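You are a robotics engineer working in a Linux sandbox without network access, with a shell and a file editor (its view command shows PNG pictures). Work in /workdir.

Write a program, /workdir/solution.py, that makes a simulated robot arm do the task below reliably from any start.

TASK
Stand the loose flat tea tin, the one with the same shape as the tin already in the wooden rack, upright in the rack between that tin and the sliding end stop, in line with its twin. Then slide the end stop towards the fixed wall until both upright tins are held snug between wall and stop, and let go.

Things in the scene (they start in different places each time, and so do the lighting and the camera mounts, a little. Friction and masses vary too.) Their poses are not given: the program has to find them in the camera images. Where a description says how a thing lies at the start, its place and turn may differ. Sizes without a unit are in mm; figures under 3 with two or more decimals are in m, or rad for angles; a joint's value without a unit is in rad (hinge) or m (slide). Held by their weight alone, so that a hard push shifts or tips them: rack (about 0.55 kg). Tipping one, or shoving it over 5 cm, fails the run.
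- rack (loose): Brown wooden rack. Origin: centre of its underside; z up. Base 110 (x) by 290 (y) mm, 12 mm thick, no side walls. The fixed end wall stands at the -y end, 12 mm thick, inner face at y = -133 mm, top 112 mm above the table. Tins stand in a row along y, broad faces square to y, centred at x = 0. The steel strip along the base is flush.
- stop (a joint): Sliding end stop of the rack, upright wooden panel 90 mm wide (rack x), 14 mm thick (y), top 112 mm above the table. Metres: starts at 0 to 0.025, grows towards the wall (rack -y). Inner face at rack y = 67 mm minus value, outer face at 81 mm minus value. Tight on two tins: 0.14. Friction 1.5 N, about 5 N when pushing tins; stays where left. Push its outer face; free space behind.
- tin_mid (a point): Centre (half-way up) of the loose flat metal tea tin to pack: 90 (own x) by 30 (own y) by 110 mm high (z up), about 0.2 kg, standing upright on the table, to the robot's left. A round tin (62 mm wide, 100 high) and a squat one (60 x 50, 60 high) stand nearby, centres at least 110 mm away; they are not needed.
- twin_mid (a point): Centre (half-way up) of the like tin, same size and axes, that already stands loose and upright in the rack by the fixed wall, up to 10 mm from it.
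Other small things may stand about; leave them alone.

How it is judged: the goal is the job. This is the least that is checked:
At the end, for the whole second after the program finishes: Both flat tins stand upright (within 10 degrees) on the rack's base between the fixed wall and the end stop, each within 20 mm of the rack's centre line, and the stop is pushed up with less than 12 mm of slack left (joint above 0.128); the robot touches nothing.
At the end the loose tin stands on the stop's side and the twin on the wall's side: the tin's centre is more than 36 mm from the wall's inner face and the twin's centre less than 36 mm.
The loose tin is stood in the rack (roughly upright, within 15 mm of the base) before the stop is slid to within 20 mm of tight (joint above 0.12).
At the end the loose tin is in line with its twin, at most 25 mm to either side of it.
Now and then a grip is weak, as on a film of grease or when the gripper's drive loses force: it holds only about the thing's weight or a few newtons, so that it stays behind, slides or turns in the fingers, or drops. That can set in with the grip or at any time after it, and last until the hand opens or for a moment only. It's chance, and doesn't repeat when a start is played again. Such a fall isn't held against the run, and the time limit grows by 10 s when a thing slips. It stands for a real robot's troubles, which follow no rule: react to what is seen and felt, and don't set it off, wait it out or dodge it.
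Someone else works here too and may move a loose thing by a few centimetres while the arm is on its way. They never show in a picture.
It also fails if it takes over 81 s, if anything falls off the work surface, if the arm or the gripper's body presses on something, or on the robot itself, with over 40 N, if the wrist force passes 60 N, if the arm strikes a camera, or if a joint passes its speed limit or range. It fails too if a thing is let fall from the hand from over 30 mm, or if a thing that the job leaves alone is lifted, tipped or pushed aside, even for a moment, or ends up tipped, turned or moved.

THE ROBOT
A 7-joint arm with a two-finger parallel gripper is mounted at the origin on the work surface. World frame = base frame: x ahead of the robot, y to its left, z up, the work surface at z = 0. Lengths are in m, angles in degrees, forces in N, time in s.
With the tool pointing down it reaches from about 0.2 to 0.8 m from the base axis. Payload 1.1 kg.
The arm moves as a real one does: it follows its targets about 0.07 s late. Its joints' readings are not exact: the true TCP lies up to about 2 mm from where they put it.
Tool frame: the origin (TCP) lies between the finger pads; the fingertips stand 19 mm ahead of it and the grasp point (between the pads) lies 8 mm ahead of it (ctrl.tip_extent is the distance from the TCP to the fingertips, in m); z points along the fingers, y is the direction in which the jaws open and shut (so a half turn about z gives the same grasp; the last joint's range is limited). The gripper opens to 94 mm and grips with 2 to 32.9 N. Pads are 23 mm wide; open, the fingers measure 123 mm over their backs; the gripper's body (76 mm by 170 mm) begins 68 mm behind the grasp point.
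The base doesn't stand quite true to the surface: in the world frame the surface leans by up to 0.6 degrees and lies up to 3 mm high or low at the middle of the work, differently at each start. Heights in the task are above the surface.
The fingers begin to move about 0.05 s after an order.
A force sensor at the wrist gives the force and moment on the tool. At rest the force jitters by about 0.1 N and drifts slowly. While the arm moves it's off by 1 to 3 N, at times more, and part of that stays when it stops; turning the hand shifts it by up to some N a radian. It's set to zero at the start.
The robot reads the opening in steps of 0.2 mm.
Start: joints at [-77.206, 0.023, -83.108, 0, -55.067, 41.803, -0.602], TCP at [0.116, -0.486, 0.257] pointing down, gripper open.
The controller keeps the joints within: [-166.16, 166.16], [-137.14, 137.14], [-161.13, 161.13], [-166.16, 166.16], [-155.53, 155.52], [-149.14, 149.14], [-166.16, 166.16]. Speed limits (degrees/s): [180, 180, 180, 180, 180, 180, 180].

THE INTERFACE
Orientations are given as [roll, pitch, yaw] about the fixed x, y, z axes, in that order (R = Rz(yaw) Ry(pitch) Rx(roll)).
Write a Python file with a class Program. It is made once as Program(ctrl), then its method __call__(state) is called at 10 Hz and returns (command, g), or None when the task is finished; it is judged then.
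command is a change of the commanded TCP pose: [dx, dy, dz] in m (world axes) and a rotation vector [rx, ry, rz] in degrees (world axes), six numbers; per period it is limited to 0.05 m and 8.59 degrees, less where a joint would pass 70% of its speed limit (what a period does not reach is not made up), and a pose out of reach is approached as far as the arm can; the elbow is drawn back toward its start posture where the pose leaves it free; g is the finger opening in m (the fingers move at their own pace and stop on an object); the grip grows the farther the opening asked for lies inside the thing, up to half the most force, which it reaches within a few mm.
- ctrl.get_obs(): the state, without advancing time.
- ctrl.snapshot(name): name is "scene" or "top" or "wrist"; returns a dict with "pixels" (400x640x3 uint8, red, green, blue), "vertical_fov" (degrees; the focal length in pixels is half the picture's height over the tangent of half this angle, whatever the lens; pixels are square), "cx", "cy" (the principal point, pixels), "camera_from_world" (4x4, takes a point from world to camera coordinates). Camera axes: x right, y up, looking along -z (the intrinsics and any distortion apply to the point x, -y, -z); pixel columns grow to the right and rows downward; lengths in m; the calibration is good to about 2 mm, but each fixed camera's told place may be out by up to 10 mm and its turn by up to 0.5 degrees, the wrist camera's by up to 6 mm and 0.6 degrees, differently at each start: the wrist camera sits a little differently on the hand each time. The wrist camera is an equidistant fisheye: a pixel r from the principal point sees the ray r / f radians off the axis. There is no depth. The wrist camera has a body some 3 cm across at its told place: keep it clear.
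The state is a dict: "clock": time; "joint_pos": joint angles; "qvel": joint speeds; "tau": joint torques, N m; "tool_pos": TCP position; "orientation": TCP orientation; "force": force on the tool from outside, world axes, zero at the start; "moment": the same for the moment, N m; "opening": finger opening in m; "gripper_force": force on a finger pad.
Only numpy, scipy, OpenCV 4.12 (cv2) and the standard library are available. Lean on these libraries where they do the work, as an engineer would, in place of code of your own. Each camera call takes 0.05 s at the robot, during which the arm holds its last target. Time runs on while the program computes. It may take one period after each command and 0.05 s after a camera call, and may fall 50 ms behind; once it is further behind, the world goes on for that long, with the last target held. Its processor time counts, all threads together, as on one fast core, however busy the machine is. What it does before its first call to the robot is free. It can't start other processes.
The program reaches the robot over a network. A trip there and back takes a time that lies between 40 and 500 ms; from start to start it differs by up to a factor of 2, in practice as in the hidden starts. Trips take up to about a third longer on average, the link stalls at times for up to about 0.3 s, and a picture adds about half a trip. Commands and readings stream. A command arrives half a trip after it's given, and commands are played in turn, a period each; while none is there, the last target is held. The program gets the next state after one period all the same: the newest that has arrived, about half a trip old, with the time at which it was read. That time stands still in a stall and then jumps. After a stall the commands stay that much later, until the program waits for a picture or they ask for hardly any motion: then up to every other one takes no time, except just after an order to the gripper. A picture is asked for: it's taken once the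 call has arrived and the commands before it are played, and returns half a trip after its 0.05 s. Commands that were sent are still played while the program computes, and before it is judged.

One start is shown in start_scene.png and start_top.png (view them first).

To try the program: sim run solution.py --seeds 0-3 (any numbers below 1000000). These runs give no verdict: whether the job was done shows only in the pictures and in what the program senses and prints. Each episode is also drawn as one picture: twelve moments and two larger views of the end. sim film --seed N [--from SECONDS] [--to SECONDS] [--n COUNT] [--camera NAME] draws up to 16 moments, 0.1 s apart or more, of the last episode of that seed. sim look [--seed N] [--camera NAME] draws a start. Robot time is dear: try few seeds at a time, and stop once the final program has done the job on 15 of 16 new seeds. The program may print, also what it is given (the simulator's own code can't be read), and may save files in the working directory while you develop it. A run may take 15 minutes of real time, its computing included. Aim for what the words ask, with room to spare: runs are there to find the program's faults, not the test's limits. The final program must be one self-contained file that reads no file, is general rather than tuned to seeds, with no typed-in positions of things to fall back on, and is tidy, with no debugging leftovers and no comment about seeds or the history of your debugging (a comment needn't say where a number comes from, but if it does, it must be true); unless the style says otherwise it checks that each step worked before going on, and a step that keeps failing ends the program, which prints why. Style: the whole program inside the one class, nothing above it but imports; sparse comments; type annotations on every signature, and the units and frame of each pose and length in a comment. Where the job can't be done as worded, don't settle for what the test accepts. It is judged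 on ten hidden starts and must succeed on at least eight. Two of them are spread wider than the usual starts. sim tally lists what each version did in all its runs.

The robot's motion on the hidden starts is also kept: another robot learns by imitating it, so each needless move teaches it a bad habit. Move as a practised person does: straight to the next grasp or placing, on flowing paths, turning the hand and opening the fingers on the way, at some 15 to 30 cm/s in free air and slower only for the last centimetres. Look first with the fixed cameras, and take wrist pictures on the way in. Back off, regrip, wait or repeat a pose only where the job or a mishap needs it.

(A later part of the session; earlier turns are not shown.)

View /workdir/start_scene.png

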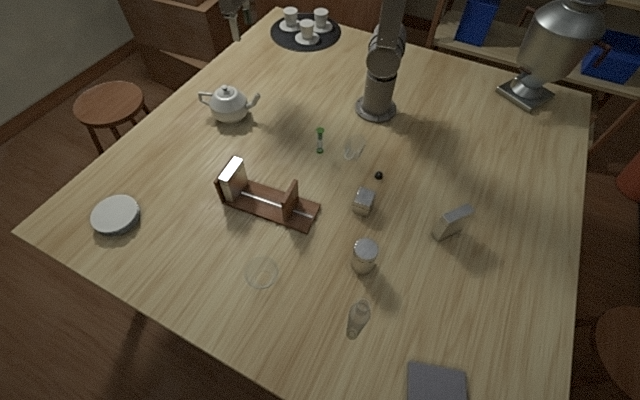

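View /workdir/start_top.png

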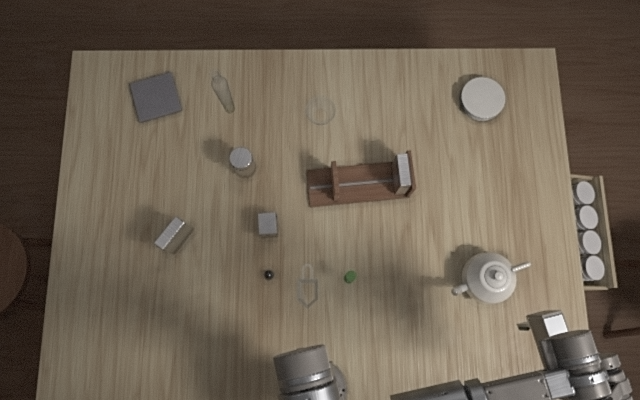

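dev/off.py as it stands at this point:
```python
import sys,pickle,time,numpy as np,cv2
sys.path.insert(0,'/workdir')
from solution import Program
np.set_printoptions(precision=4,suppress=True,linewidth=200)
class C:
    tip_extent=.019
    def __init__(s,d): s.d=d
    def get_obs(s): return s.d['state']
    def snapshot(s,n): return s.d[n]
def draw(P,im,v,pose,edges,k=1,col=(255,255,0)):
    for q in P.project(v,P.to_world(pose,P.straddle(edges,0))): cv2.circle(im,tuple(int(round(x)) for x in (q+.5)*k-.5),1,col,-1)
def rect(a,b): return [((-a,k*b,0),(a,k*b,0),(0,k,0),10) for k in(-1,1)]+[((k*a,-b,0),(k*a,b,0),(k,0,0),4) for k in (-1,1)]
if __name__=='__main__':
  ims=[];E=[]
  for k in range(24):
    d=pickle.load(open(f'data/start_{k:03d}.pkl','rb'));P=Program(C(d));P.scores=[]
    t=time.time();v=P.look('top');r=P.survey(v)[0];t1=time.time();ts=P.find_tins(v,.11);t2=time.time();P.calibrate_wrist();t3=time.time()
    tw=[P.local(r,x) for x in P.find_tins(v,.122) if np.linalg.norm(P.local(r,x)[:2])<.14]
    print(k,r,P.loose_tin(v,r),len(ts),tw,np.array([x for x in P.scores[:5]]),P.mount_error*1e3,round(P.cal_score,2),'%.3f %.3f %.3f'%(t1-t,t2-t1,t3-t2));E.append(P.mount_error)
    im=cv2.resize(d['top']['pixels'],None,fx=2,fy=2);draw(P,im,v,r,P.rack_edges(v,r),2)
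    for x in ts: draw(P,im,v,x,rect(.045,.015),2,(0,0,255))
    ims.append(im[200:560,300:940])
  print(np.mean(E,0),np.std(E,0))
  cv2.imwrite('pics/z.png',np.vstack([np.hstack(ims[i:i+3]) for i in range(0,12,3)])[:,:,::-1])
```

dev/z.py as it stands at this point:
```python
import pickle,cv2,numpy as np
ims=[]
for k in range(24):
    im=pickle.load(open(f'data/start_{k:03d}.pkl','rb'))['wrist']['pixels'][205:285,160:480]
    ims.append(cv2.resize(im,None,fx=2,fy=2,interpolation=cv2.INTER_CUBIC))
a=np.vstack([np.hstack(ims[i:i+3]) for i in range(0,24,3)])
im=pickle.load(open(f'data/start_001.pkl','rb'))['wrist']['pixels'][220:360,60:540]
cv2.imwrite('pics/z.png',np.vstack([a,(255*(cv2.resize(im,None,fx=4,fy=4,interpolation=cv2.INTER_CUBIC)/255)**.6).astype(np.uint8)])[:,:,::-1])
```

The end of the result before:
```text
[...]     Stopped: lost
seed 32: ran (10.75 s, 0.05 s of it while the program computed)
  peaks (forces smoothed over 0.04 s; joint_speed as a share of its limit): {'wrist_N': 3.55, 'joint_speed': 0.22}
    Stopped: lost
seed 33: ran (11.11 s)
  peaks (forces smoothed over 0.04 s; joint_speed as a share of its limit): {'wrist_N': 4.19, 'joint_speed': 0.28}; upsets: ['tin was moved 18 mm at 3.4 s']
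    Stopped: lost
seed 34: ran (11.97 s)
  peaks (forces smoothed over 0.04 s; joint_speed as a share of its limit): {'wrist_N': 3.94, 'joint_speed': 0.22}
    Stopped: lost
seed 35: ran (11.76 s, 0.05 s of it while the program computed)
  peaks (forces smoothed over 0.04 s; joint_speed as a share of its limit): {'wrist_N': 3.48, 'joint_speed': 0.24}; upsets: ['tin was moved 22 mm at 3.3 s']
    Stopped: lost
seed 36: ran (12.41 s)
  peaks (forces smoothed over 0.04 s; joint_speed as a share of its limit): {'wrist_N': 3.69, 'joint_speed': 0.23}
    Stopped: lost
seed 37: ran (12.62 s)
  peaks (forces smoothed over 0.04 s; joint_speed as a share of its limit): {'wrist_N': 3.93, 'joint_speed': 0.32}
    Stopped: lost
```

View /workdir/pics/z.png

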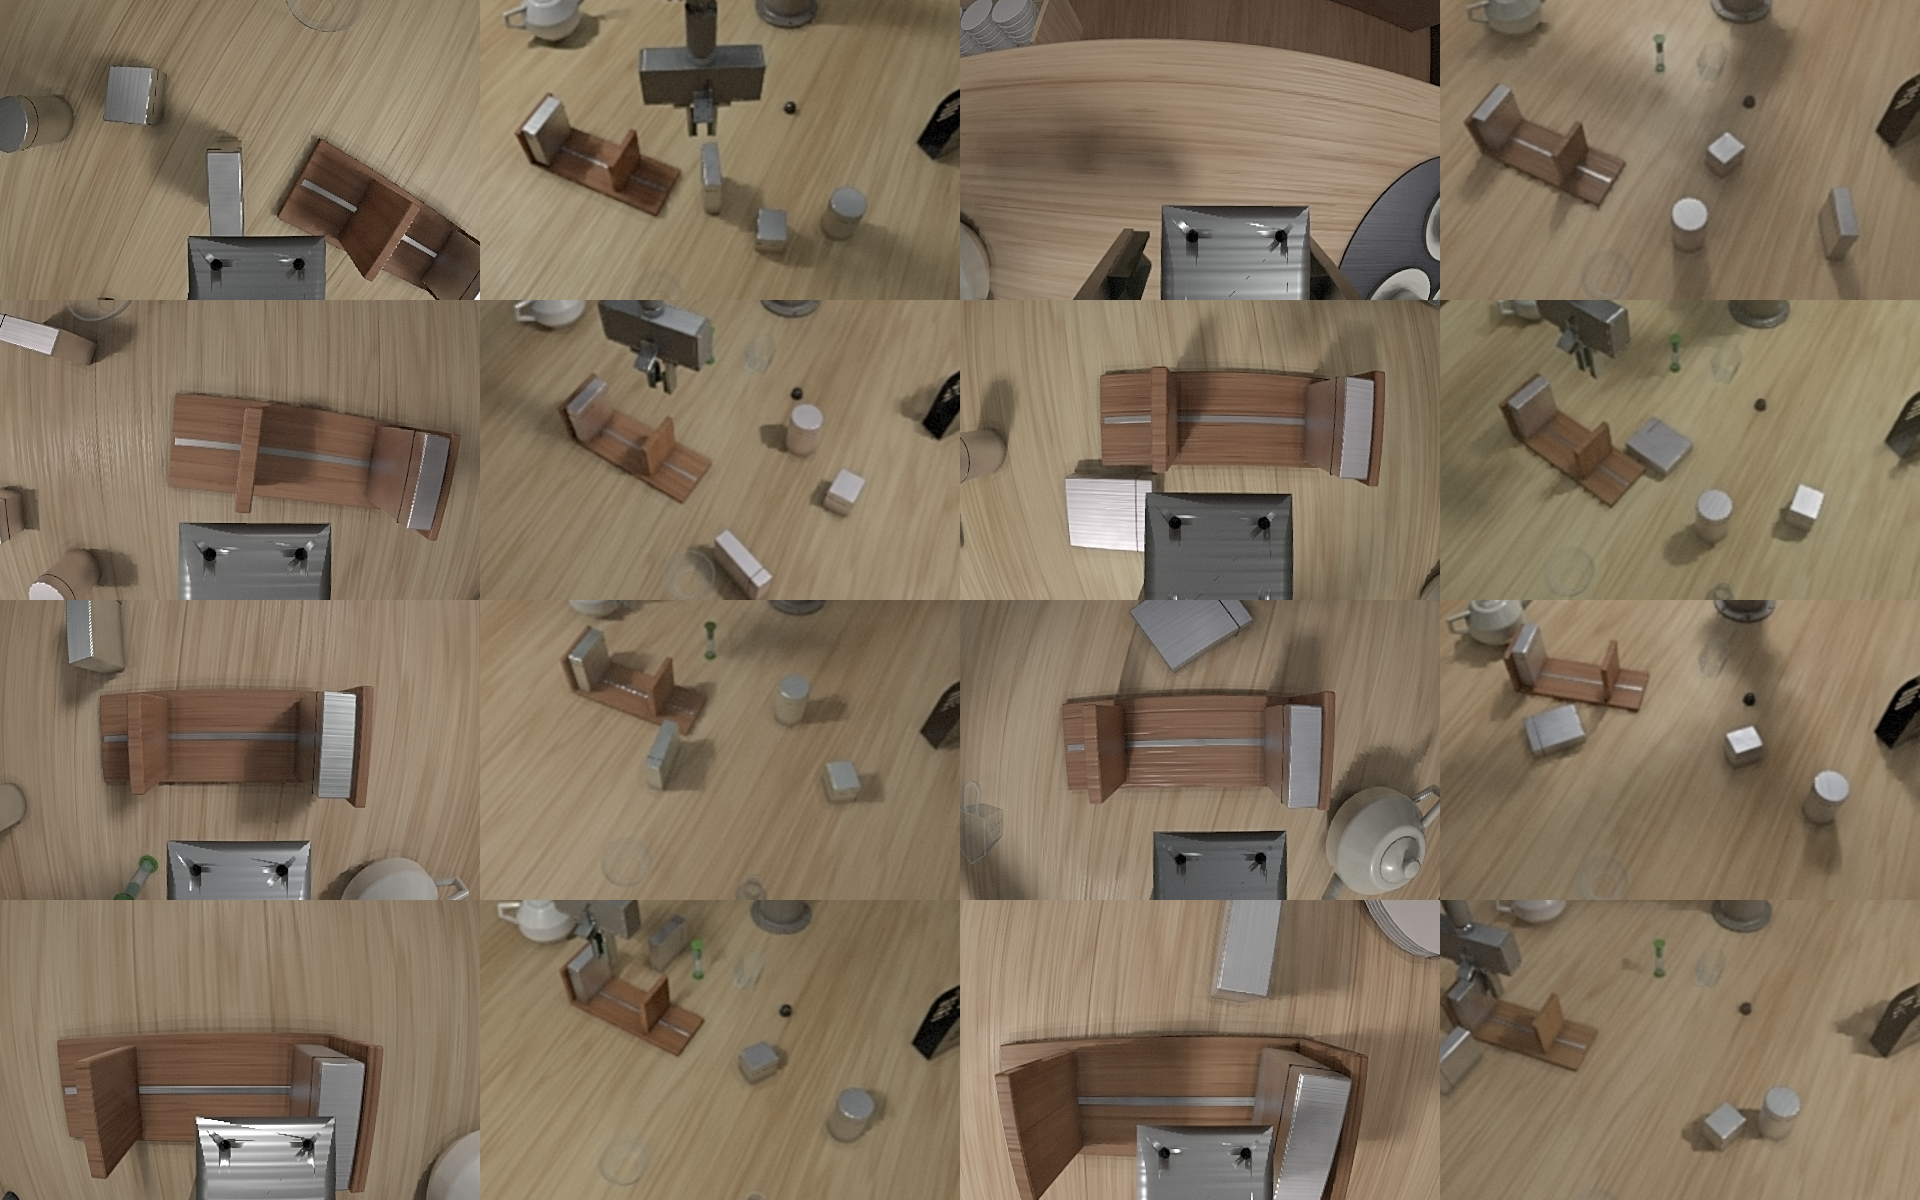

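```bash
cd /workdir; cat > dev/z.py <<'E'
import sys; sys.path.insert(0,'dev')
from off import *
log,pics=pickle.load(open(f'data/run_31.pkl','rb'))
c=C({'state':log[0][0],'top':pics[0][1],'wrist':pics[1][1]});P=Program(c);v=P.look('top');print(P.find_faces(v,P.LID,.11),P.scores)
im=pics[0][1]['pixels'].copy()
for x in P.find_faces(v,P.LID,.11): draw(P,im,v,x,rect(.045,.015),1,(0,0,255))
cv2.imwrite('pics/z.png',cv2.resize(im[:,:,::-1],None,fx=2,fy=2))
E
python3 dev/z.py
```

View /workdir/pics/z.png

```text
[array([-0.023 , -0.6732,  0.11  , -1.5047]), array([0.5553, 0.3788, 0.11  , 0.425 ]), array([ 0.6222, -0.3057,  0.11  , -0.0128])] [0.094, 0.136, 0.182, 0.017]
```

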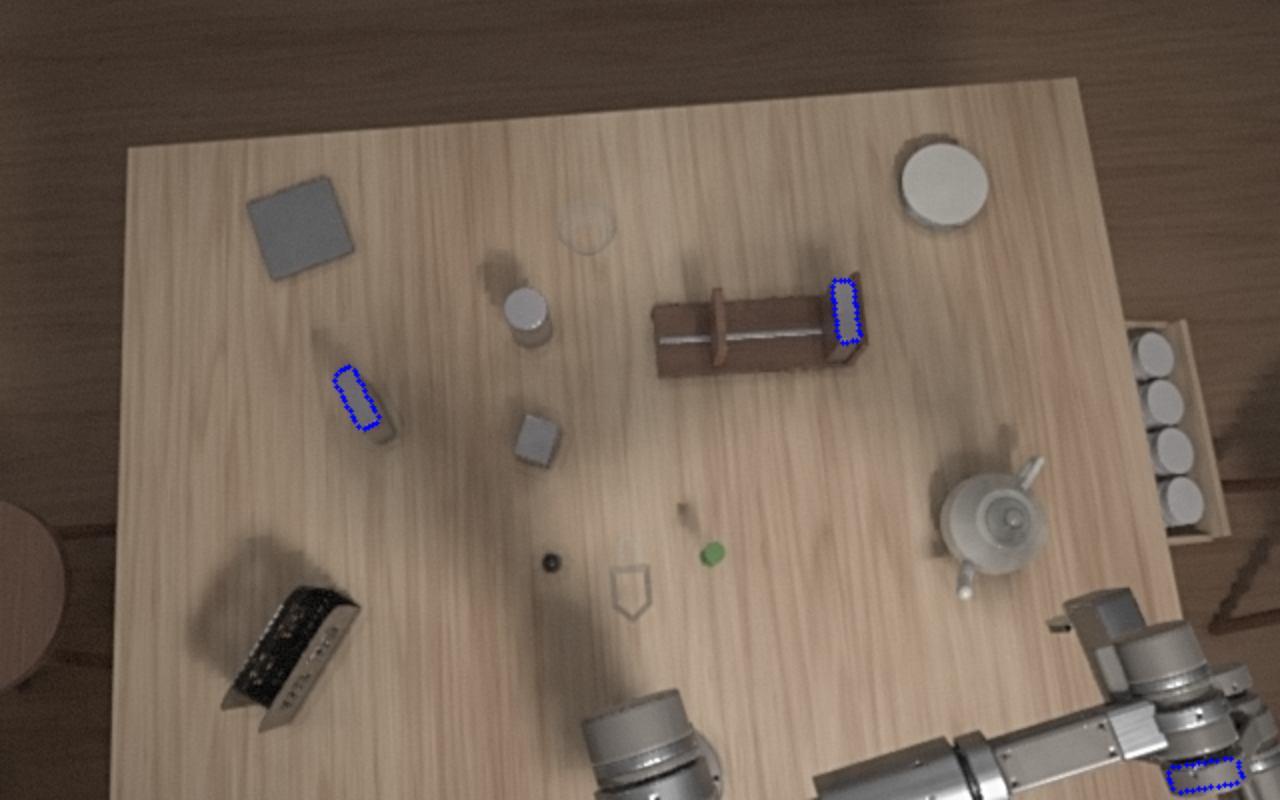

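```bash
cd /workdir; cp solution.py dev/v2.py; cat > solution.py <<'E'
import itertools
from typing import Any, Callable, Generator, Iterator, Optional, Sequence

import cv2
import numpy as np
from scipy import ndimage, optimize
from scipy.spatial.transform import Rotation


class Program:
    """Stands the loose flat tin in the rack beside its twin and slides the end stop up."""

    # Units are m, rad, s and N, in the world frame unless noted.
    # A thing's pose is (x, y, z, yaw): the rack's origin, or the middle of a tin's upper face
    # with x along that face's long side.
    # A hand pose is (x, y, z, yaw, pitch, roll) of the TCP. With zero angles the hand points
    # down, its jaws move along y and its camera is on the +x side.
    Step = tuple[np.ndarray, float]  # command, opening
    Leg = tuple[np.ndarray, float, float]  # hand pose, speed, opening
    Size = tuple[float, float, float]  # upper face's long side, its short side, height
    Tin = tuple[np.ndarray, Size]  # pose, posture
    Edge = tuple[tuple, tuple, tuple, int]  # start, end, outward normal, number of samples
    View = dict[str, Any]

    TRIES = 4
    PERIOD = 0.1
    DOWN = Rotation.from_euler("y", np.pi)

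    # Tin (m)
    TIN_THICK, TIN_HEIGHT = 0.030, 0.110
    UPRIGHT, ON_EDGE, FLAT = (0.090, 0.030, 0.110), (0.110, 0.030, 0.090), (0.110, 0.090, 0.030)

    # Rack (m, rack frame)
    BASE_HALF_X, BASE_HALF_Y, BASE_TOP, PANEL_TOP = 0.055, 0.145, 0.012, 0.112
    LID_Z = BASE_TOP + TIN_HEIGHT
    WALL_Y, TWIN_Y = -0.133, -0.113
    ROW_END_Y = WALL_Y + 2 * TIN_THICK  # the stop's inner face when snug
    STOP_THICK, STOP_START_Y = 0.014, (0.042, 0.081)

    # Hand (m, tool frame)
    MAX_OPENING, FINGER_THICK, TIP_HALF_WIDTH = 0.094, 0.0145, 0.009
    SQUEEZE = 0.014  # how far inside the tin the fingers are sent
    FINGER_ROOM = 0.026  # left between the tins for letting go
    PUSH_ROLL, PUSH_REACH = -0.14, 0.0175  # lean (rad), and the tip's lead over the TCP then
    HAND_IN_VIEW = (np.s_[200:, 225:425], np.s_[222:, 130:520], np.s_[310:, :])  # wrist pixels

    # Motion (m/s, m/s^2)
    FAST, MEDIUM, SLOW, CREEP = 0.30, 0.15, 0.05, 0.017
    ACCEL = 0.7

    def __init__(self, ctrl: Any) -> None:
        cv2.setNumThreads(1)
        self.ctrl = ctrl
        self.state = ctrl.get_obs()
        angles = (self.measured_attitude() * self.DOWN.inv()).as_euler("ZYX")
        self.home = np.r_[self.state["tool_pos"], angles]  # hand pose at the start
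        self.pose = self.home  # commanded hand pose
        self.opening = self.MAX_OPENING  # commanded, m
        self.mount_error = np.zeros(3)  # true minus told wrist camera place, m, tool frame
        self.rack = np.zeros(4)  # pose, set by survey()
        self.overview: Program.View = {}  # the fixed camera's picture, set by survey()
        self.script = self.run()

    def __call__(self, state: dict[str, Any]) -> Optional[Step]:
        self.state = state
        try:
            return next(self.script, None)
        except RuntimeError as reason:
            print(f"Stopped: {reason}.")
            return None

    # ---- The job ----

    def run(self) -> Iterator[Step]:
        tin = self.survey()
        self.calibrate_wrist()
        row_end = yield from self.pack(tin)
        free_behind = self.STOP_START_Y[1]
        for _ in range(self.TRIES):
            yield from self.push_stop(free_behind, row_end)
            row_end = self.row_end(self.look("wrist"))
            if row_end is None:
                raise RuntimeError("after the push the two tins are not standing in line")
            if row_end < self.ROW_END_Y + 0.004:
                print(f"Done, slack {1000 * max(row_end - self.ROW_END_Y, 0):.1f} mm.")
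                return
            free_behind = row_end + self.STOP_THICK
        raise RuntimeError("the end stop does not close up")

    def pack(self, tin: Tin) -> Generator[Step, None, float]:
        """Brings the tin into the rack; returns the rack y of its face towards the stop."""
        for attempt in range(self.TRIES):
            if tin[1] == self.UPRIGHT:
                row_end = yield from self.bring_upright(tin[0], roomy=attempt == 0)
            else:
                row_end = yield from self.bring_toppled(tin)
            if row_end is None:
                print("The tin did not go in as planned; looking for it.")
                view = yield from self.step_back()
                row_end = self.row_end(view)
            if row_end is not None:
                return row_end
            tin = self.find_loose(view)
            if tin is None:
                yield from self.move([(self.home, self.FAST, self.opening)])
                tin = self.survey()
        raise RuntimeError("the tin could not be brought into the rack")

    def bring_upright(self, lid: np.ndarray, roomy: bool) -> Generator[Step, None, Optional[float]]:
        """Takes the standing tin from above. Returns as pack() does, or None after a mishap."""
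        opening = self.TIN_THICK + (0.040 if roomy else 0.016)
        lid, _ = yield from self.close_look((lid, self.UPRIGHT), opening)
        if lid is None:
            return None
        depth = 0.026  # TCP below the lid
        grasp = self.at(lid, 0, 0, -depth)
        if not roomy and not self.is_clear(grasp, opening):
            raise RuntimeError("there is no room for the fingers beside the tin")
        if not (yield from self.grip(grasp, self.TIN_THICK, opening, self.MEDIUM)):
            return None
        over_rack = self.at(self.rack, -0.05, -0.03, self.LID_Z - depth + self.PANEL_TOP + 0.022)
        if not (yield from self.carry(over_rack)):
            return None
        slot = self.find_slot(self.look("wrist"))
        return (yield from self.set_down(slot, self.at(slot, 0, 0, -depth)))

    def bring_toppled(self, tin: Tin) -> Generator[Step, None, Optional[float]]:
        """Takes a lying tin near its lid with the hand leaning, and rights it by leaning over."""
        _, width, height = tin[1]
        opening = min(width + 0.020, self.MAX_OPENING)
        yield from self.move([(self.at(self.rack, -0.06, -0.03, 0.22), self.FAST, opening)])
        slot = self.find_slot(self.look("wrist"))
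        face, view = yield from self.close_look(tin, opening)
        if face is None:
            return None
        side = self.lid_side(view, face)
        from_lid, depth = 0.020, min(0.020, height - 0.028)  # TCP from the lid end and upper face
        grasp = self.at(face, side * (self.TIN_HEIGHT / 2 - from_lid), 0, -depth, pitch=side * np.pi / 4)
        if not self.is_clear(grasp, opening):
            raise RuntimeError("the toppled tin lies where the hand cannot get at it")
        if not (yield from self.grip(grasp, width, opening, self.SLOW)):
            return None
        # Gripped across its width, the tin goes in with the hand leaning towards the stop.
        frame = slot - [0, 0, 0, side * np.pi / 2 * (tin[1] == self.FLAT)]
        seat = self.at(frame, -side * (height / 2 - depth), 0, -from_lid, pitch=-side * np.pi / 4)
        if not (yield from self.carry(self.raised(seat, 0.26))):
            return None
        yield from self.set_down(slot, seat)
        return None  # a righted tin is always checked by eye

    def close_look(self, tin: Tin, opening: float) -> Generator[Step, None, tuple[Optional[np.ndarray], View]]:
        """Brings the wrist camera over the tin; returns its pose there, if seen, and the picture."""
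        face, size = tin
        yield from self.move([(self.raised(self.at(face, -0.07, 0, 0.06), 0.165), self.FAST, opening)])
        for _ in range(2):  # a tin that is being moved is a blur
            view = self.look("wrist")
            seen = self.track_face(view, face, size)
            if seen is not None:
                break
        return seen, view

    def grip(self, grasp: np.ndarray, width: float, opening: float, speed: float) -> Generator[Step, None, bool]:
        """Comes down on a hand pose and closes the fingers; True if they hold `width` m firmly."""
        clear_z = 0.135 if grasp[4] else grasp[2] + 0.05
        legs = [(self.raised(grasp, clear_z), self.FAST, opening),
                (grasp + [0, 0, 0.04, 0, 0, 0], self.MEDIUM, opening),
                (grasp, speed, opening)]
        level = self.state["force"][2]
        if not (yield from self.move(legs, guard=lambda: self.state["force"][2] - level > 8)):
            yield self.ease_off()
            return False
        self.opening = width - self.SQUEEZE
        for _ in range(15):
            yield from self.hold(1)
            if self.state["gripper_force"] > 10 and abs(self.state["opening"] - width) < 0.003:
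                return True
        self.opening = opening
        yield from self.hold(2)
        return False

    def is_empty(self) -> bool:
        return self.state["opening"] < self.opening + self.SQUEEZE - 0.005

    def carry(self, goal: np.ndarray) -> Generator[Step, None, bool]:
        """Lifts the tin and takes it to a hand pose at that pose's height; False if it is lost."""
        legs = [(self.raised(self.pose, goal[2]), self.FAST, self.opening), (goal, self.FAST, self.opening)]
        return (yield from self.move(legs, guard=self.is_empty))

    def set_down(self, slot: np.ndarray, seat: np.ndarray) -> Generator[Step, None, Optional[float]]:
        """Lowers the tin until it is felt to stand, near the hand pose `seat`, and lets go.

        Returns as pack() does, or None if it did not land at the height it should.
        """
        level = self.state["force"][2]

        def gap() -> float:
            return self.state["tool_pos"][2] - seat[2]

        def landed() -> bool:
            return self.state["force"][2] - level > (4 if gap() < 0.012 else 10)

        legs = [(self.raised(seat, self.pose[2] - 0.015), self.FAST, self.opening),
                (seat + [0, 0, 0.007, 0, 0, 0], self.MEDIUM, self.opening),
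                (seat - [0, 0, 0.010, 0, 0, 0], self.CREEP, self.opening)]
        if (yield from self.move(legs, guard=lambda: landed() or self.is_empty())):
            yield from self.hold(3)
        as_planned = landed() and gap() < 0.012 and not self.is_empty()
        if gap() > 0.06 and not self.is_empty():
            yield self.ease_off()
            raise RuntimeError("something is in the way where the tin should stand")
        self.opening = min(self.opening + self.SQUEEZE + 0.008, self.MAX_OPENING)
        yield self.ease_off()
        yield from self.hold(1)
        return self.local(self.rack, slot)[1] + self.TIN_THICK / 2 if as_planned else None

    def step_back(self) -> Generator[Step, None, View]:
        """After a mishap, rises to a wide wrist view of the rack or of what is below the hand."""
        x, y, _ = self.local(self.rack, self.pose)
        if abs(x) < 0.12 and abs(y) < self.BASE_HALF_Y:
            post = self.at(self.rack, -0.065, -0.04, 0.24)
        else:
            post = self.at(np.r_[self.pose[:2], 0, self.pose[3]], -0.06, 0, 0.24)
        yield from self.move([(self.raised(self.pose, 0.19), self.MEDIUM, self.opening),
                              (post, self.FAST, self.opening)])
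        yield from self.hold(3)  # a fallen tin may still be rocking
        return self.look("wrist")

    def push_stop(self, free_behind: float, row_end: float) -> Iterator[Step]:
        """Slides the stop up with the shut fingers and withdraws to where the result is seen.

        `free_behind` and `row_end` are the rack y that the stop and the tins reach at most.
        The hand leans so that its tip pushes low, and sinks as it goes so that finger
        friction presses the light rack onto the table instead of lifting it into a slide.
        """
        def tip_at(y: float, z: float) -> np.ndarray:
            return self.at(self.rack, 0, y + self.PUSH_REACH, z, roll=self.PUSH_ROLL)

        start, snug = free_behind + 0.015, self.ROW_END_Y + self.STOP_THICK
        legs = [(self.raised(self.pose, 0.17), self.FAST, self.opening),
                (tip_at(start, 0.17), self.FAST, 0.0),
                (tip_at(start, 0.11), self.FAST, 0.0),
                (tip_at(row_end + self.STOP_THICK + 0.005, 0.096), self.MEDIUM, 0.0),
                (tip_at(snug + 0.004, 0.087), self.SLOW, 0.0),
                (tip_at(snug - 0.003, 0.085), self.CREEP, 0.0)]
        yield from self.move(legs[:1] if False else legs, blend=0.025, guard=lambda: self.state["gripper_force"] > 6 and self.state["opening"] < 0.01)
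        yield from self.hold(1)
        y = self.local(self.rack, self.pose)[1] - self.PUSH_REACH
        yield from self.move([(tip_at(y + 0.02, self.pose[2] + 0.01), self.MEDIUM, 0.0),
                              (self.at(self.rack, -0.065, self.ROW_END_Y + 0.02, 0.20), self.FAST, 0.0)])

    # ---- Frames ----

    @staticmethod
    def to_world(poses: np.ndarray, points: np.ndarray) -> np.ndarray:
        """World places (..., n, 3) of points (n, 3) in the frames of things' poses (..., 4)."""
        x, y, z, yaw = np.moveaxis(poses, -1, 0)[..., None]
        c, s = np.cos(yaw), np.sin(yaw)
        px, py, pz = points.T
        return np.stack([x + c * px - s * py, y + s * px + c * py, z + pz], axis=-1)

    @staticmethod
    def local(frame: np.ndarray, points: np.ndarray) -> np.ndarray:
        """World points in the frame of a thing's pose."""
        return Rotation.from_euler("z", -frame[3]).apply(points[..., :3] - frame[:3])

    def at(self, frame: np.ndarray, x: float, y: float, z: float, pitch: float = 0.0, roll: float = 0.0) -> np.ndarray:
        """The hand pose turned like a thing, with the TCP at (x, y, z) in the thing's frame."""
        return np.r_[self.to_world(frame, np.array([[x, y, z]]))[0], frame[3], pitch, roll]

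    @staticmethod
    def raised(pose: np.ndarray, z: float) -> np.ndarray:
        """The hand pose moved up to a height, unless it is higher already."""
        return np.r_[pose[:2], max(pose[2], z), pose[3:]]

    @staticmethod
    def lattice(*axes: Sequence[float]) -> np.ndarray:
        return np.array(list(itertools.product(*axes)))

    def measured_attitude(self) -> Rotation:
        return Rotation.from_euler("xyz", self.state["orientation"], degrees=True)

    # ---- Motion ----

    def step_to(self, pose: np.ndarray) -> Step:
        turn = Rotation.from_euler("ZYX", pose[3:]) * Rotation.from_euler("ZYX", self.pose[3:]).inv()
        command = np.r_[pose[:3] - self.pose[:3], turn.as_rotvec(degrees=True)]
        self.pose = pose
        return command, self.opening

    def hold(self, periods: int) -> Iterator[Step]:
        for _ in range(periods):
            yield np.zeros(6), self.opening

    def ease_off(self) -> Step:
        """Stops pressing down: takes the target back up to where the hand is."""
        return self.step_to(self.raised(self.pose, min(self.state["tool_pos"][2], self.pose[2] + 0.04)))

    def move(self, legs: Sequence[Leg], blend: float = 0.04,
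             guard: Optional[Callable[[], bool]] = None) -> Generator[Step, None, bool]:
        """Follows the legs with corners rounded over `blend` m; False if the guard cut it short."""
        corners = np.array([self.pose] + [leg[0] for leg in legs])
        weights = np.array([1, 1, 1, 0.25, 0.25, 0.25])  # m of path per m and per rad
        lengths = np.linalg.norm(np.diff(corners, axis=0) * weights, axis=1) + 1e-6
        knots = np.r_[0, np.cumsum(lengths)]
        s = np.linspace(0, knots[-1], 400)
        path = np.column_stack([np.interp(s, knots, column) for column in corners.T])
        slopes = np.diff(corners, axis=0) / lengths[:, None]
        for i in range(1, len(legs)):
            reach = min(blend, lengths[i - 1] / 2, lengths[i] / 2)
            depth = np.clip(reach - np.abs(s - knots[i]), 0, None) ** 2 / (4 * reach)
            path += np.outer(depth, slopes[i] - slopes[i - 1])

        leg_of = np.clip(np.searchsorted(knots, s) - 1, 0, len(legs) - 1)
        bend = np.linalg.norm(np.gradient(np.gradient(path[:, :3], s, axis=0), s, axis=0), axis=1)
        cap = np.minimum(np.array([leg[1] for leg in legs])[leg_of] ** 2, self.ACCEL / (bend + 1e-6))
        cap[[0, -1]] = 0
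        speed = np.sqrt(np.min(cap + 2 * self.ACCEL * np.abs(s[:, None] - s), axis=1))
        times = np.r_[0, np.cumsum(2 * np.diff(s) / (speed[1:] + speed[:-1]))]

        for t in np.linspace(0, times[-1], int(np.ceil(times[-1] / self.PERIOD)) + 1)[1:]:
            if guard is not None and guard():
                return False
            self.opening = legs[leg_of[min(np.searchsorted(times, t), len(s) - 1)]][2]
            yield self.step_to(np.array([np.interp(t, times, column) for column in path.T]))
        return True

    def is_clear(self, pose: np.ndarray, opening: float) -> bool:
        """Whether fingers, body and camera at a hand pose miss the rack and the other things."""
        back = opening / 2 + self.FINGER_THICK
        hand = np.vstack([  # from the TCP, with the hand at zero angles
            self.lattice([-0.01, 0.01], [-back, back], np.linspace(-0.019, 0.06, 8)),
            self.lattice(np.linspace(-0.038, 0.038, 5), np.linspace(-0.085, 0.085, 12), [0.06]),
            self.lattice([-0.038, 0.038], np.linspace(-0.085, 0.085, 12), [0.08, 0.10]),
            self.lattice([0.06, 0.09], [-0.02, 0.02], [0.10, 0.13])])
        points = Rotation.from_euler("ZYX", pose[3:]).apply(hand) + pose[:3]
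        x, y, z = self.local(self.rack, points).T
        at_stop = np.abs(y - np.clip(y, *self.STOP_START_Y)) < 0.003
        at_twin = y < self.TWIN_Y + self.TIN_THICK / 2 + 0.003
        solid_to = np.select([at_twin, at_stop], [self.LID_Z, self.PANEL_TOP], self.BASE_TOP)
        on_rack = (np.abs(x) < self.BASE_HALF_X) & (np.abs(y) < self.BASE_HALF_Y + 0.003)
        low = points[~on_rack & (z < self.TIN_HEIGHT)]
        above = low * [1, 1, 0] + [0, 0, 0.10]  # a tin shows only by its lid
        clutter = self.sample(self.overview, "clutter", np.vstack([low, above]))
        return not (np.any(on_rack & (z < solid_to)) or np.any(clutter > 0.5))

    # ---- Pictures ----

    def look(self, name: str) -> View:
        """Takes a picture, with maps of how much greyer and how much redder than the table it is."""
        shot = self.ctrl.snapshot(name)
        self.state = self.ctrl.get_obs()
        camera = np.linalg.inv(shot["camera_from_world"])
        logs = np.log(cv2.GaussianBlur(shot["pixels"].astype(np.float32), (0, 0), 0.8) + 4)
        grey, red, light = logs[..., 2] - logs[..., 0], logs[..., 0] - logs[..., 1], logs[..., 1]
        window = np.s_[:200:4, 60:580:4] if name == "wrist" else np.s_[80:320:4, 160:480:4]
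        low, high = np.percentile(red[window], [20, 55])
        table = (red[window] >= low) & (red[window] <= high)
        grey, red, light = (field - np.median(field[window][table]) for field in (grey, red, light))
        view = {
            "fisheye": name == "wrist",
            "focal": len(logs) / 2 / np.tan(np.radians(shot["vertical_fov"]) / 2),  # pixels
            "centre": np.array([shot["cx"], shot["cy"]]),
            "axes": camera[:3, :3] * [1, -1, -1],  # columns: right, down, ahead
            "origin": camera[:3, 3],
            "light": light,
            "grey": np.clip(grey, 0, None) * (light > -1.0),
            "red": np.clip(red, 0, 0.2),
            "clutter": ((grey > 0.15) | (red < -0.15) | (light < -1.2)).astype(np.float32),
        }
        if name == "wrist":
            view["origin"] = view["origin"] + self.measured_attitude().apply(self.mount_error)
            for part in self.HAND_IN_VIEW:
                view["grey"][part] = view["red"][part] = np.nan
        return view

    @staticmethod
    def project(view: View, points: np.ndarray) -> np.ndarray:
        """Pixels (column, row) of world points."""
        rays = (points - view["origin"]) @ view["axes"]
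        off_axis = np.hypot(rays[..., :1], rays[..., 1:2]) + 1e-9
        ahead = rays[..., 2:]
        radius = np.arctan2(off_axis, ahead) if view["fisheye"] else off_axis / ahead
        return view["centre"] + view["focal"] * radius * rays[..., :2] / off_axis

    @staticmethod
    def unproject(view: View, pixels: np.ndarray, z: float) -> np.ndarray:
        """World (x, y) where the pixels' rays meet the level plane at height z."""
        offsets = (pixels - view["centre"]) / view["focal"]
        radius = np.linalg.norm(offsets, axis=1) + 1e-9
        ahead = radius / np.tan(radius) if view["fisheye"] else np.ones_like(radius)
        rays = np.column_stack([offsets, ahead]) @ view["axes"].T
        return view["origin"][:2] + (z - view["origin"][2]) / np.minimum(rays[:, 2:], -1e-3) * rays[:, :2]

    def sample(self, view: View, field: str, points: np.ndarray) -> np.ndarray:
        """A map's values at world points, NaN where they are out of sight."""
        pixels = np.moveaxis(self.project(view, points), -1, 0)[::-1]
        return ndimage.map_coordinates(view[field], pixels, order=1, cval=np.nan)

    # ---- Outline fitting ----

    @staticmethod
    def straddle(edges: Sequence[Edge], margin: float) -> np.ndarray:
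        """Points `margin` m inside the edges, followed by their partners outside."""
        points = np.vstack([np.linspace(start, end, n + 2)[1:-1] for start, end, _, n in edges])
        normals = np.vstack([np.tile(normal, (n, 1)) for _, _, normal, n in edges])
        return np.vstack([points - margin * normals, points + margin * normals])

    def contrast(self, view: View, field: str, points: np.ndarray) -> np.ndarray:
        """Mean fall of a map across an outline, given as straddling world points."""
        inside, outside = np.split(self.sample(view, field, points), 2, axis=-1)
        return np.nan_to_num(inside - outside).mean(axis=-1)

    @staticmethod
    def climb(score: Callable[[np.ndarray], float], start: np.ndarray, steps: np.ndarray) -> tuple[np.ndarray, float]:
        """The nearby maximum of a score; each row of `steps` is a direction free to vary."""
        count = len(steps)
        options = {"initial_simplex": np.eye(count + 1, count, -1), "xatol": 0.05, "fatol": 1.0, "maxfev": 150}
        best = optimize.minimize(lambda u: -score(start + u @ steps), np.zeros(count),
                                 method="Nelder-Mead", options=options)
        return start + best.x @ steps, -best.fun

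    def search(self, view: View, field: str, edges: Sequence[Edge], guess: np.ndarray,
               shift: float, turn: float, reach: int) -> tuple[np.ndarray, float]:
        """The best pose, and its contrast, within `reach` steps of `shift` m and three of `turn` rad."""
        shifts = shift * np.arange(-reach, reach + 1)
        poses = guess + self.lattice(shifts, shifts, [0], turn * np.arange(-3, 4))
        scores = self.contrast(view, field, self.to_world(poses, self.straddle(edges, shift)[::2]))
        return poses[np.argmax(scores)], scores.max()

    def fit(self, view: View, field: str, edges: Sequence[Edge], guess: np.ndarray) -> tuple[np.ndarray, float]:
        """A pose refined on its outline, and its contrast. The height is kept, the size is free."""
        sight = view["origin"] - guess[:3]
        pixel = np.linalg.norm(sight) / view["focal"]  # m
        points = self.straddle(edges, 1.5 * pixel)
        steps = np.array([[pixel, 0, 0, 0], [0, pixel, 0, 0], [0, 0, 0, 0.02], [*(0.012 * sight), 0]])
        pose, score = self.climb(lambda p: self.contrast(view, field, self.to_world(p, points)),
                                 guess, steps if view["fisheye"] else steps[:3])
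        place = self.unproject(view, self.project(view, pose[None, :3]), guess[2])[0]
        return np.r_[place, guess[2], pose[3]], score

    def calibrate_wrist(self) -> None:
        """Finds the wrist camera's true place from where it sees the open fingertips."""
        view = self.look("wrist")
        x, tip, pad = -self.TIP_HALF_WIDTH, self.ctrl.tip_extent, self.state["opening"] / 2
        edges = []  # tool frame
        for side in (-1, 1):
            face, back = side * pad, side * (pad + self.FINGER_THICK)
            edges += [((x, back, tip), (x, back, tip - 0.025), (-0.7, 0.7 * side, 0), 8),
                      ((x, back, tip), (x, face, tip), (-1, 0, 0), 8),
                      ((x + 0.001, face, tip), (x + 0.001, face, tip - 0.012), (0.7, -0.7 * side, 0), 5)]
        points = self.straddle(edges, 0.0008)
        tool = self.measured_attitude().as_matrix()

        def darkness(error: np.ndarray) -> np.ndarray:
            return -self.contrast(view, "light", (points - error[..., None, :]) @ tool.T + self.state["tool_pos"])

        span = np.linspace(-0.008, 0.008, 17)
        errors = self.lattice(span, span, span[::2])
        error, score = self.climb(darkness, errors[np.argmax(darkness(errors))], 0.001 * np.eye(3))
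        if score > 0.1:
            self.mount_error = error

    # ---- Finding things ----

    @staticmethod
    def face_edges(size: Size) -> list[Edge]:
        """The outline of a tin's upper face in its own frame, long sides first."""
        a, b = size[0] / 2, size[1] / 2
        return ([((-a, k * b, 0), (a, k * b, 0), (0, k, 0), 16) for k in (-1, 1)]
                + [((k * a, -b, 0), (k * a, b, 0), (k, 0, 0), 8) for k in (-1, 1)])

    def rack_edges(self, view: View, rack: np.ndarray) -> list[Edge]:
        """The rack's outline against the table as a camera sees it, in the rack frame."""
        eye = self.local(rack, view["origin"])
        a, b = self.BASE_HALF_X, self.BASE_HALF_Y
        edges = []
        for k, end_top in ((-1, self.PANEL_TOP), (1, self.BASE_TOP)):
            side_z = 0.0 if k * eye[0] > a else self.BASE_TOP
            end_z = 0.0 if k * eye[1] > b else end_top
            edges += [((k * a, -b, side_z), (k * a, b, side_z), (k, 0, 0), 20),
                      ((-a, k * b, end_z), (a, k * b, end_z), (0, k, 0), 12)]
        return edges

    def find_tins(self, view: View) -> list[Tin]:
        """Flat tins in any posture within reach, by their grey upper faces, clearest first."""
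        found: list[tuple[float, np.ndarray, Program.Size]] = []
        for level in (0.2, 0.27, 0.14):
            mask = cv2.morphologyEx((view["grey"] > level).astype(np.uint8), cv2.MORPH_OPEN, np.ones((3, 3), np.uint8))
            for contour in cv2.findContours(mask, cv2.RETR_EXTERNAL, cv2.CHAIN_APPROX_SIMPLE)[0]:
                if cv2.contourArea(contour) < 60:
                    continue
                for size in (self.UPRIGHT, self.ON_EDGE, self.FLAT):
                    outline = self.unproject(view, contour[:, 0].astype(float), size[2])
                    centre, sides, degrees = cv2.minAreaRect(outline.astype(np.float32))
                    in_reach = centre[0] > 0.15 and 0.25 < np.hypot(*centre) < 0.85
                    known = any(np.linalg.norm(pose[:2] - centre) < 0.02 for _, pose, other in found if other == size)
                    if in_reach and not known and np.all(np.abs(np.sort(sides)[::-1] - size[:2]) < (0.012, 0.009)):
                        yaw = np.radians((degrees + 90 * (sides[0] < sides[1]) + 90) % 180 - 90)
                        pose, score = self.fit(view, "grey", self.face_edges(size), np.r_[centre, size[2], yaw])
                        found.append((score, pose, size))
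        return [(pose, size) for score, pose, size in sorted(found, key=lambda tin: -tin[0]) if score > 0.08]

    def find_loose(self, view: View) -> Optional[Tin]:
        """The clearest flat tin other than the twin."""
        for pose, size in self.find_tins(view):
            x, y, _ = self.local(self.rack, pose)
            if abs(x) < self.BASE_HALF_X and abs(y) < self.BASE_HALF_Y:
                if y < self.TWIN_Y + 0.022:
                    continue
                pose[2] += self.BASE_TOP
            return pose, size
        return None

    def track_face(self, view: View, guess: np.ndarray, size: Size) -> Optional[np.ndarray]:
        """A tin's pose within some 6 cm of a guess; one end of it may be hidden."""
        edges = self.face_edges(size)
        pose = self.search(view, "grey", edges, guess, 0.007, 0.15, 9)[0]
        pose = self.search(view, "grey", edges, pose, 0.002, 0.04, 4)[0]
        pose = self.fit(view, "grey", edges, pose)[0]
        falls = [self.contrast(view, "grey", self.to_world(pose, self.straddle([edge], 0.004))) for edge in edges]
        self.scores.append(np.round(falls, 2))
        return pose if min(*falls[:2], max(falls[2:])) > 0.08 else None
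    scores = []

    def track_rack(self, view: View, guesses: Sequence[np.ndarray]) -> bool:
        """Updates the rack's pose if it is seen within some 6 cm of one of the guesses."""
        coarse = [self.search(view, "red", self.rack_edges(view, g), g, 0.012, 0.08, 5) for g in guesses]
        rack = max(coarse, key=lambda found: found[1])[0]
        rack = self.search(view, "red", self.rack_edges(view, rack), rack, 0.003, 0.02, 4)[0]
        rack, score = self.fit(view, "red", self.rack_edges(view, rack), rack)
        self.scores.append(round(float(score), 3))
        if score > 0.035:
            self.rack = rack
        return score > 0.035

    def survey(self) -> Tin:
        """Finds the rack, by way of the twin in it, and the loose tin with a fixed camera."""
        for name in ("top", "scene"):
            view = self.look(name)
            lids = [pose for pose, size in self.find_tins(view) if size == self.UPRIGHT]
            turned = [lid + [0, 0, 0, turn] for lid in lids for turn in (0, np.pi)]
            guesses = [self.at(lid, 0, -self.TWIN_Y, -lid[2])[:4] for lid in turned]
            tin = self.find_loose(view) if guesses and self.track_rack(view, guesses) else None
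            if tin is not None:
                corners = self.to_world(tin[0], self.straddle(self.face_edges(tin[1]), 0.012))
                cv2.fillConvexPoly(view["clutter"], cv2.convexHull(self.project(view, corners).astype(np.int32)), 0)
                self.overview = view
                return tin
        raise RuntimeError("the rack and a loose flat tin are not both to be seen")

    def find_slot(self, view: View) -> np.ndarray:
        """The pose for the tin's lid: in line with the twin, a finger's room from it."""
        if not self.track_rack(view, [self.rack]):
            raise RuntimeError("the rack is not where it was")
        twin = self.track_face(view, self.at(self.rack, 0, self.TWIN_Y, self.LID_Z)[:4], self.UPRIGHT)
        if twin is None:
            raise RuntimeError("the twin is not standing in the rack")
        x, y, _ = self.local(self.rack, twin)
        return self.at(self.rack, np.clip(x, -0.01, 0.01), y + self.TIN_THICK + self.FINGER_ROOM, self.LID_Z)[:4]

    def lid_side(self, view: View, face: np.ndarray) -> int:
        """+1 or -1: the end of a lying tin's x axis that has the lid's dark seam."""
        xs = np.linspace(0.025, 0.048, 47)

        def seam(side: int) -> float:
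            points = self.to_world(face, self.lattice(side * xs, np.linspace(-0.01, 0.01, 9), [0]))
            profile = self.sample(view, "light", points).reshape(len(xs), -1).mean(axis=1)
            return np.nanmax(ndimage.grey_closing(profile, 11) - profile)

        return max((-1, 1), key=seam)

    def row_end(self, view: View) -> Optional[float]:
        """Rack y of the outer tin's face towards the stop, if two tins stand in line in the rack."""
        if not self.track_rack(view, [self.rack]):
            return None
        pitch = 0.0005
        ys = np.arange(self.WALL_Y - 0.005, self.STOP_START_Y[0], pitch)
        points = self.to_world(self.rack, self.lattice(ys, [-0.028, -0.012, 0.012, 0.028], [self.LID_Z])[:, [1, 0, 2]])
        lids = ys[np.all(self.sample(view, "grey", points).reshape(len(ys), -1) > 0.15, axis=1)]
        self.scores.append(len(lids) * pitch)
        return float(lids.max()) if abs(len(lids) * pitch - 2 * self.TIN_THICK) < 0.010 else None
E
cat > dev/replay.py <<'E'
import sys,glob; sys.path.insert(0,'dev')
from off import *
for k in list(range(9,23)):
    log,pics=pickle.load(open(f'data/run_{k}.pkl','rb'))
    c=C({'state':log[0][0],'top':pics[0][1],'wrist':pics[1][1]});P=Program(c);P.scores=[];t0=time.time();t=P.survey();t1=time.time();P.calibrate_wrist()
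    def V(i): c.d={'state':pics[i][2],'wrist':pics[i][1]};return P.look('wrist')
    t2=time.time();a=P.track_face(V(2),*t);t3=time.time();s=P.find_slot(V(3));t4=time.time();r=P.rack.copy();e=P.row_end(V(4))
    print(k,a,P.is_clear(P.at(a,0,0,-.026),.07),r,P.local(r,s),P.local(r,P.rack),e,P.scores,'%.2f %.2f %.2f'%(t1-t0,t3-t2,t4-t3))
for f in sorted(glob.glob('data/start_*')):
    d=pickle.load(open(f,'rb'));P=Program(C(d));P.scores=[];t=P.survey();r=P.rack
    d['top']=d['scene']
    try: t2=P.survey(); print(t[1]==P.UPRIGHT,t2[1]==P.UPRIGHT,t2[0]-t[0],P.rack-r,P.scores)
    except RuntimeError as e: print(e,P.scores)
E
python3 dev/replay.py
```

```text
9 [ 0.4704  0.2168  0.11   -0.8379] True [ 0.5134 -0.1689  0.      0.1721] [ 0.0038 -0.0531  0.122 ] [-0.     -0.0031  0.    ] None [0.084, array([0.23, 0.23, 0.  , 0.2 ], dtype=float32), 0.066, array([0.25, 0.23, 0.08, 0.23], dtype=float32), 0.049, 0.012] 0.13 0.05 0.08
10 [ 0.4462  0.2394  0.11   -0.179 ] True [ 0.5681 -0.1626  0.     -0.2083] [-0.002  -0.0564  0.122 ] [-0.0001 -0.0023  0.    ] None [0.074, array([0.28, 0.28, 0.29, 0.28], dtype=float32), 0.089, array([0.3 , 0.28, 0.03, 0.3 ], dtype=float32), 0.08, 0.002] 0.15 0.06 0.07
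11 [0.5488 0.2592 0.11   0.1546] True [ 0.4006 -0.2451  0.     -0.2802] [ 0.0014 -0.0583  0.122 ] [ 0.0011 -0.0061  0.    ] None [0.081, array([0.27, 0.26, 0.25, 0.26], dtype=float32), 0.075, array([0.27, 0.26, 0.25, 0.24], dtype=float32), 0.06, 0.012] 0.08 0.05 0.07
12 [ 0.6839  0.0582  0.11   -0.3143] True [ 0.4377 -0.1004  0.     -0.1933] [-0.0024 -0.0576  0.122 ] [ 0.0013 -0.0025  0.    ] None [0.092, array([0.25, 0.25, 0.25, 0.26], dtype=float32), 0.096, array([0.27, 0.26, 0.17, 0.27], dtype=float32), 0.088, 0.008] 0.09 0.05 0.06
13 [ 0.5212  0.0821  0.11   -0.9585] True [ 0.6981 -0.0956  0.     -0.1405] [ 0.0026 -0.055   0.122 ] [0. 0. 0.] None [0.051, array([0.28, 0.26, 0.28, 0.28], dtype=float32), 0.053, array([0.29, 0.27, 0.17, 0.28], dtype=float32), 0.033] 0.11 0.03 0.08
14 [0.4868 0.4227 0.11   0.0061] True [ 0.5056 -0.2627  0.      0.2213] [ 0.0004 -0.0548  0.122 ] [ 0.0005 -0.0012  0.    ] None [0.059, array([0.25, 0.26, 0.24, 0.25], dtype=float32), 0.055, array([0.27, 0.25, 0.18, 0.27], dtype=float32), 0.052, 0.0035] 0.11 0.06 0.09
15 [ 0.4579  0.2644  0.11   -0.085 ] True [ 0.5959 -0.1734  0.     -0.2697] [-0.0002 -0.0542  0.122 ] [ 0.0011 -0.0018  0.    ] None [0.049, array([0.25, 0.25, 0.24, 0.25], dtype=float32), 0.065, array([0.26, 0.25, 0.24, 0.24], dtype=float32), 0.058, 0.0025] 0.10 0.05 0.09
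16 [ 0.5564  0.3023  0.11   -0.8359] True [ 0.6047 -0.1454  0.     -0.0935] [-0.0032 -0.056   0.122 ] [ 0.0007 -0.0042  0.    ] None [0.092, array([0.23, 0.27, 0.24, 0.28], dtype=float32), 0.084, array([0.28, 0.25, 0.  , 0.27], dtype=float32), 0.079, 0.006500000000000001] 0.08 0.04 0.06
17 [ 0.4439  0.0956  0.11   -0.527 ] True [ 0.5811 -0.1686  0.     -0.0819] [-0.0028 -0.0573  0.122 ] [ 0.001  -0.0034  0.    ] None [0.058, array([0.29, 0.28, 0.27, 0.28], dtype=float32), 0.072, array([0.29, 0.27, 0.28, 0.28], dtype=float32), 0.061, 0.008] 0.10 0.05 0.08
18 [0.5935 0.2636 0.11   0.3029] True [ 0.424  -0.2234  0.     -0.2528] [-0.0015 -0.0562  0.122 ] [ 0.0002 -0.0043  0.    ] None [0.054, array([0.32, 0.32, 0.29, 0.  ], dtype=float32), 0.055, array([0.32, 0.3 , 0.23, 0.31], dtype=float32), 0.047, 0.0125] 0.11 0.05 0.09
19 [0.6243 0.2681 0.11   0.289 ] True [ 0.5274 -0.2176  0.     -0.2656] [ 0.0002 -0.0559  0.122 ] [-0.0003 -0.0031  0.    ] None [0.079, array([0.28, 0.27, 0.  , 0.28], dtype=float32), 0.078, array([0.3 , 0.29, 0.2 , 0.29], dtype=float32), 0.077, 0.005] 0.14 0.06 0.09
20 [ 0.4849  0.246   0.11   -0.4214] True [ 0.5853 -0.2338  0.      0.0179] [-0.003  -0.0606  0.122 ] [ 0.0006 -0.0023  0.    ] None [0.072, array([0.2 , 0.21, 0.  , 0.25], dtype=float32), 0.088, array([0.28, 0.26, 0.03, 0.27], dtype=float32), 0.072, 0.0085] 0.11 0.06 0.06
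21 [0.4785 0.2897 0.11   0.2485] True [ 0.6114 -0.2133  0.     -0.2441] [ 0.0045 -0.0566  0.122 ] [ 0.0004 -0.0048  0.    ] None [0.075, array([0.25, 0.24, 0.  , 0.25], dtype=float32), 0.088, array([0.25, 0.24, 0.21, 0.24], dtype=float32), 0.075, 0.0095] 0.08 0.06 0.08
22 [ 0.4439  0.0643  0.11   -0.4687] True [ 0.5491 -0.1621  0.      0.1035] [ 0.0034 -0.0522  0.122 ] [-0.0002 -0.0029  0.    ] None [0.086, array([0.3 , 0.29, 0.29, 0.28], dtype=float32), 0.085, array([0.3 , 0.28, 0.29, 0.29], dtype=float32), 0.072, 0.008] 0.12 0.05 0.08
True True [-0.0187 -0.0013  0.     -0.0158] [-0.0167 -0.0031  0.     -0.0039] [0.078, 0.079]
True True [-0.1933  0.3498  0.      0.1022] [ 0.0176 -0.0108  0.      0.0018] [0.095, 0.115]
True True [-0.0001  0.0012  0.      0.0043] [ 0.0015 -0.0073  0.      0.0052] [0.076, 0.083]
True True [-0.002  -0.0013  0.     -0.0042] [ 0.0052 -0.0049  0.      0.0127] [0.059, 0.083]
True True [ 0.0052  0.0076  0.     -0.0084] [0.0053 0.0119 0.     0.0152] [0.065, 0.081]
True True [-0.0101  0.0058  0.     -0.0061] [-0.0101  0.011   0.      0.0082] [0.086, 0.101]
True True [ 0.0067  0.0039  0.     -0.0059] [0.0073 0.0031 0.     0.007 ] [0.057, 0.091]
True True [0.0102 0.0031 0.     0.0268] [ 0.0085  0.0042  0.     -0.0049] [0.068, 0.048]
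True True [-0.0068  0.0065  0.      0.01  ] [-0.0084  0.0053  0.     -0.0065] [0.052, 0.073]
True True [-0.0103  0.0022  0.      0.0177] [-0.0127  0.0049  0.     -0.0019] [0.084, 0.107]
True True [0.004  0.0077 0.     0.0167] [0.0051 0.0063 0.     0.0055] [0.074, 0.085]
True True [ 0.0051 -0.0026  0.      0.0146] [ 0.0042 -0.0061  0.     -0.0033] [0.092, 0.073]
True True [ 0.0118 -0.0049  0.      0.0022] [ 0.0104 -0.0061  0.     -0.0025] [0.081, 0.097]
True True [-0.0109 -0.0037  0.      0.007 ] [-0.0139 -0.0041  0.     -0.0061] [0.051, 0.076]
True True [0.0151 0.0165 0.     0.0118] [ 0.0107  0.0204  0.     -0.0078] [0.092, 0.11]
True True [ 0.009  -0.003   0.     -0.0046] [ 0.0068  0.0009  0.     -0.0018] [0.059, 0.066]
True True [ 0.0044 -0.0028  0.      0.0051] [ 0.0033 -0.0009  0.     -0.0056] [0.049, 0.086]
True True [ 0.0205 -0.0061  0.      0.0286] [ 0.0215 -0.0085  0.      0.0064] [0.058, 0.083]
True True [ 0.0053  0.0023  0.     -0.0231] [ 0.0029  0.0022  0.     -0.0058] [0.054, 0.071]
True True [-0.0116 -0.0079  0.      0.0038] [-0.0138 -0.0107  0.     -0.0074] [0.079, 0.091]
True True [ 0.0054  0.0042  0.     -0.0197] [-0.0008  0.0063  0.     -0.0081] [0.072, 0.072]
True True [-0.0121 -0.0112  0.      0.0154] [-0.0124 -0.0116  0.     -0.0055] [0.075, 0.11]
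True True [-0.0014  0.0106  0.     -0.0089] [-0.0049  0.0114  0.     -0.0002] [0.086, 0.089]
True True [-0.0024  0.0116  0.     -0.0094] [-0.0062  0.0119  0.      0.0044] [0.064, 0.086]
```

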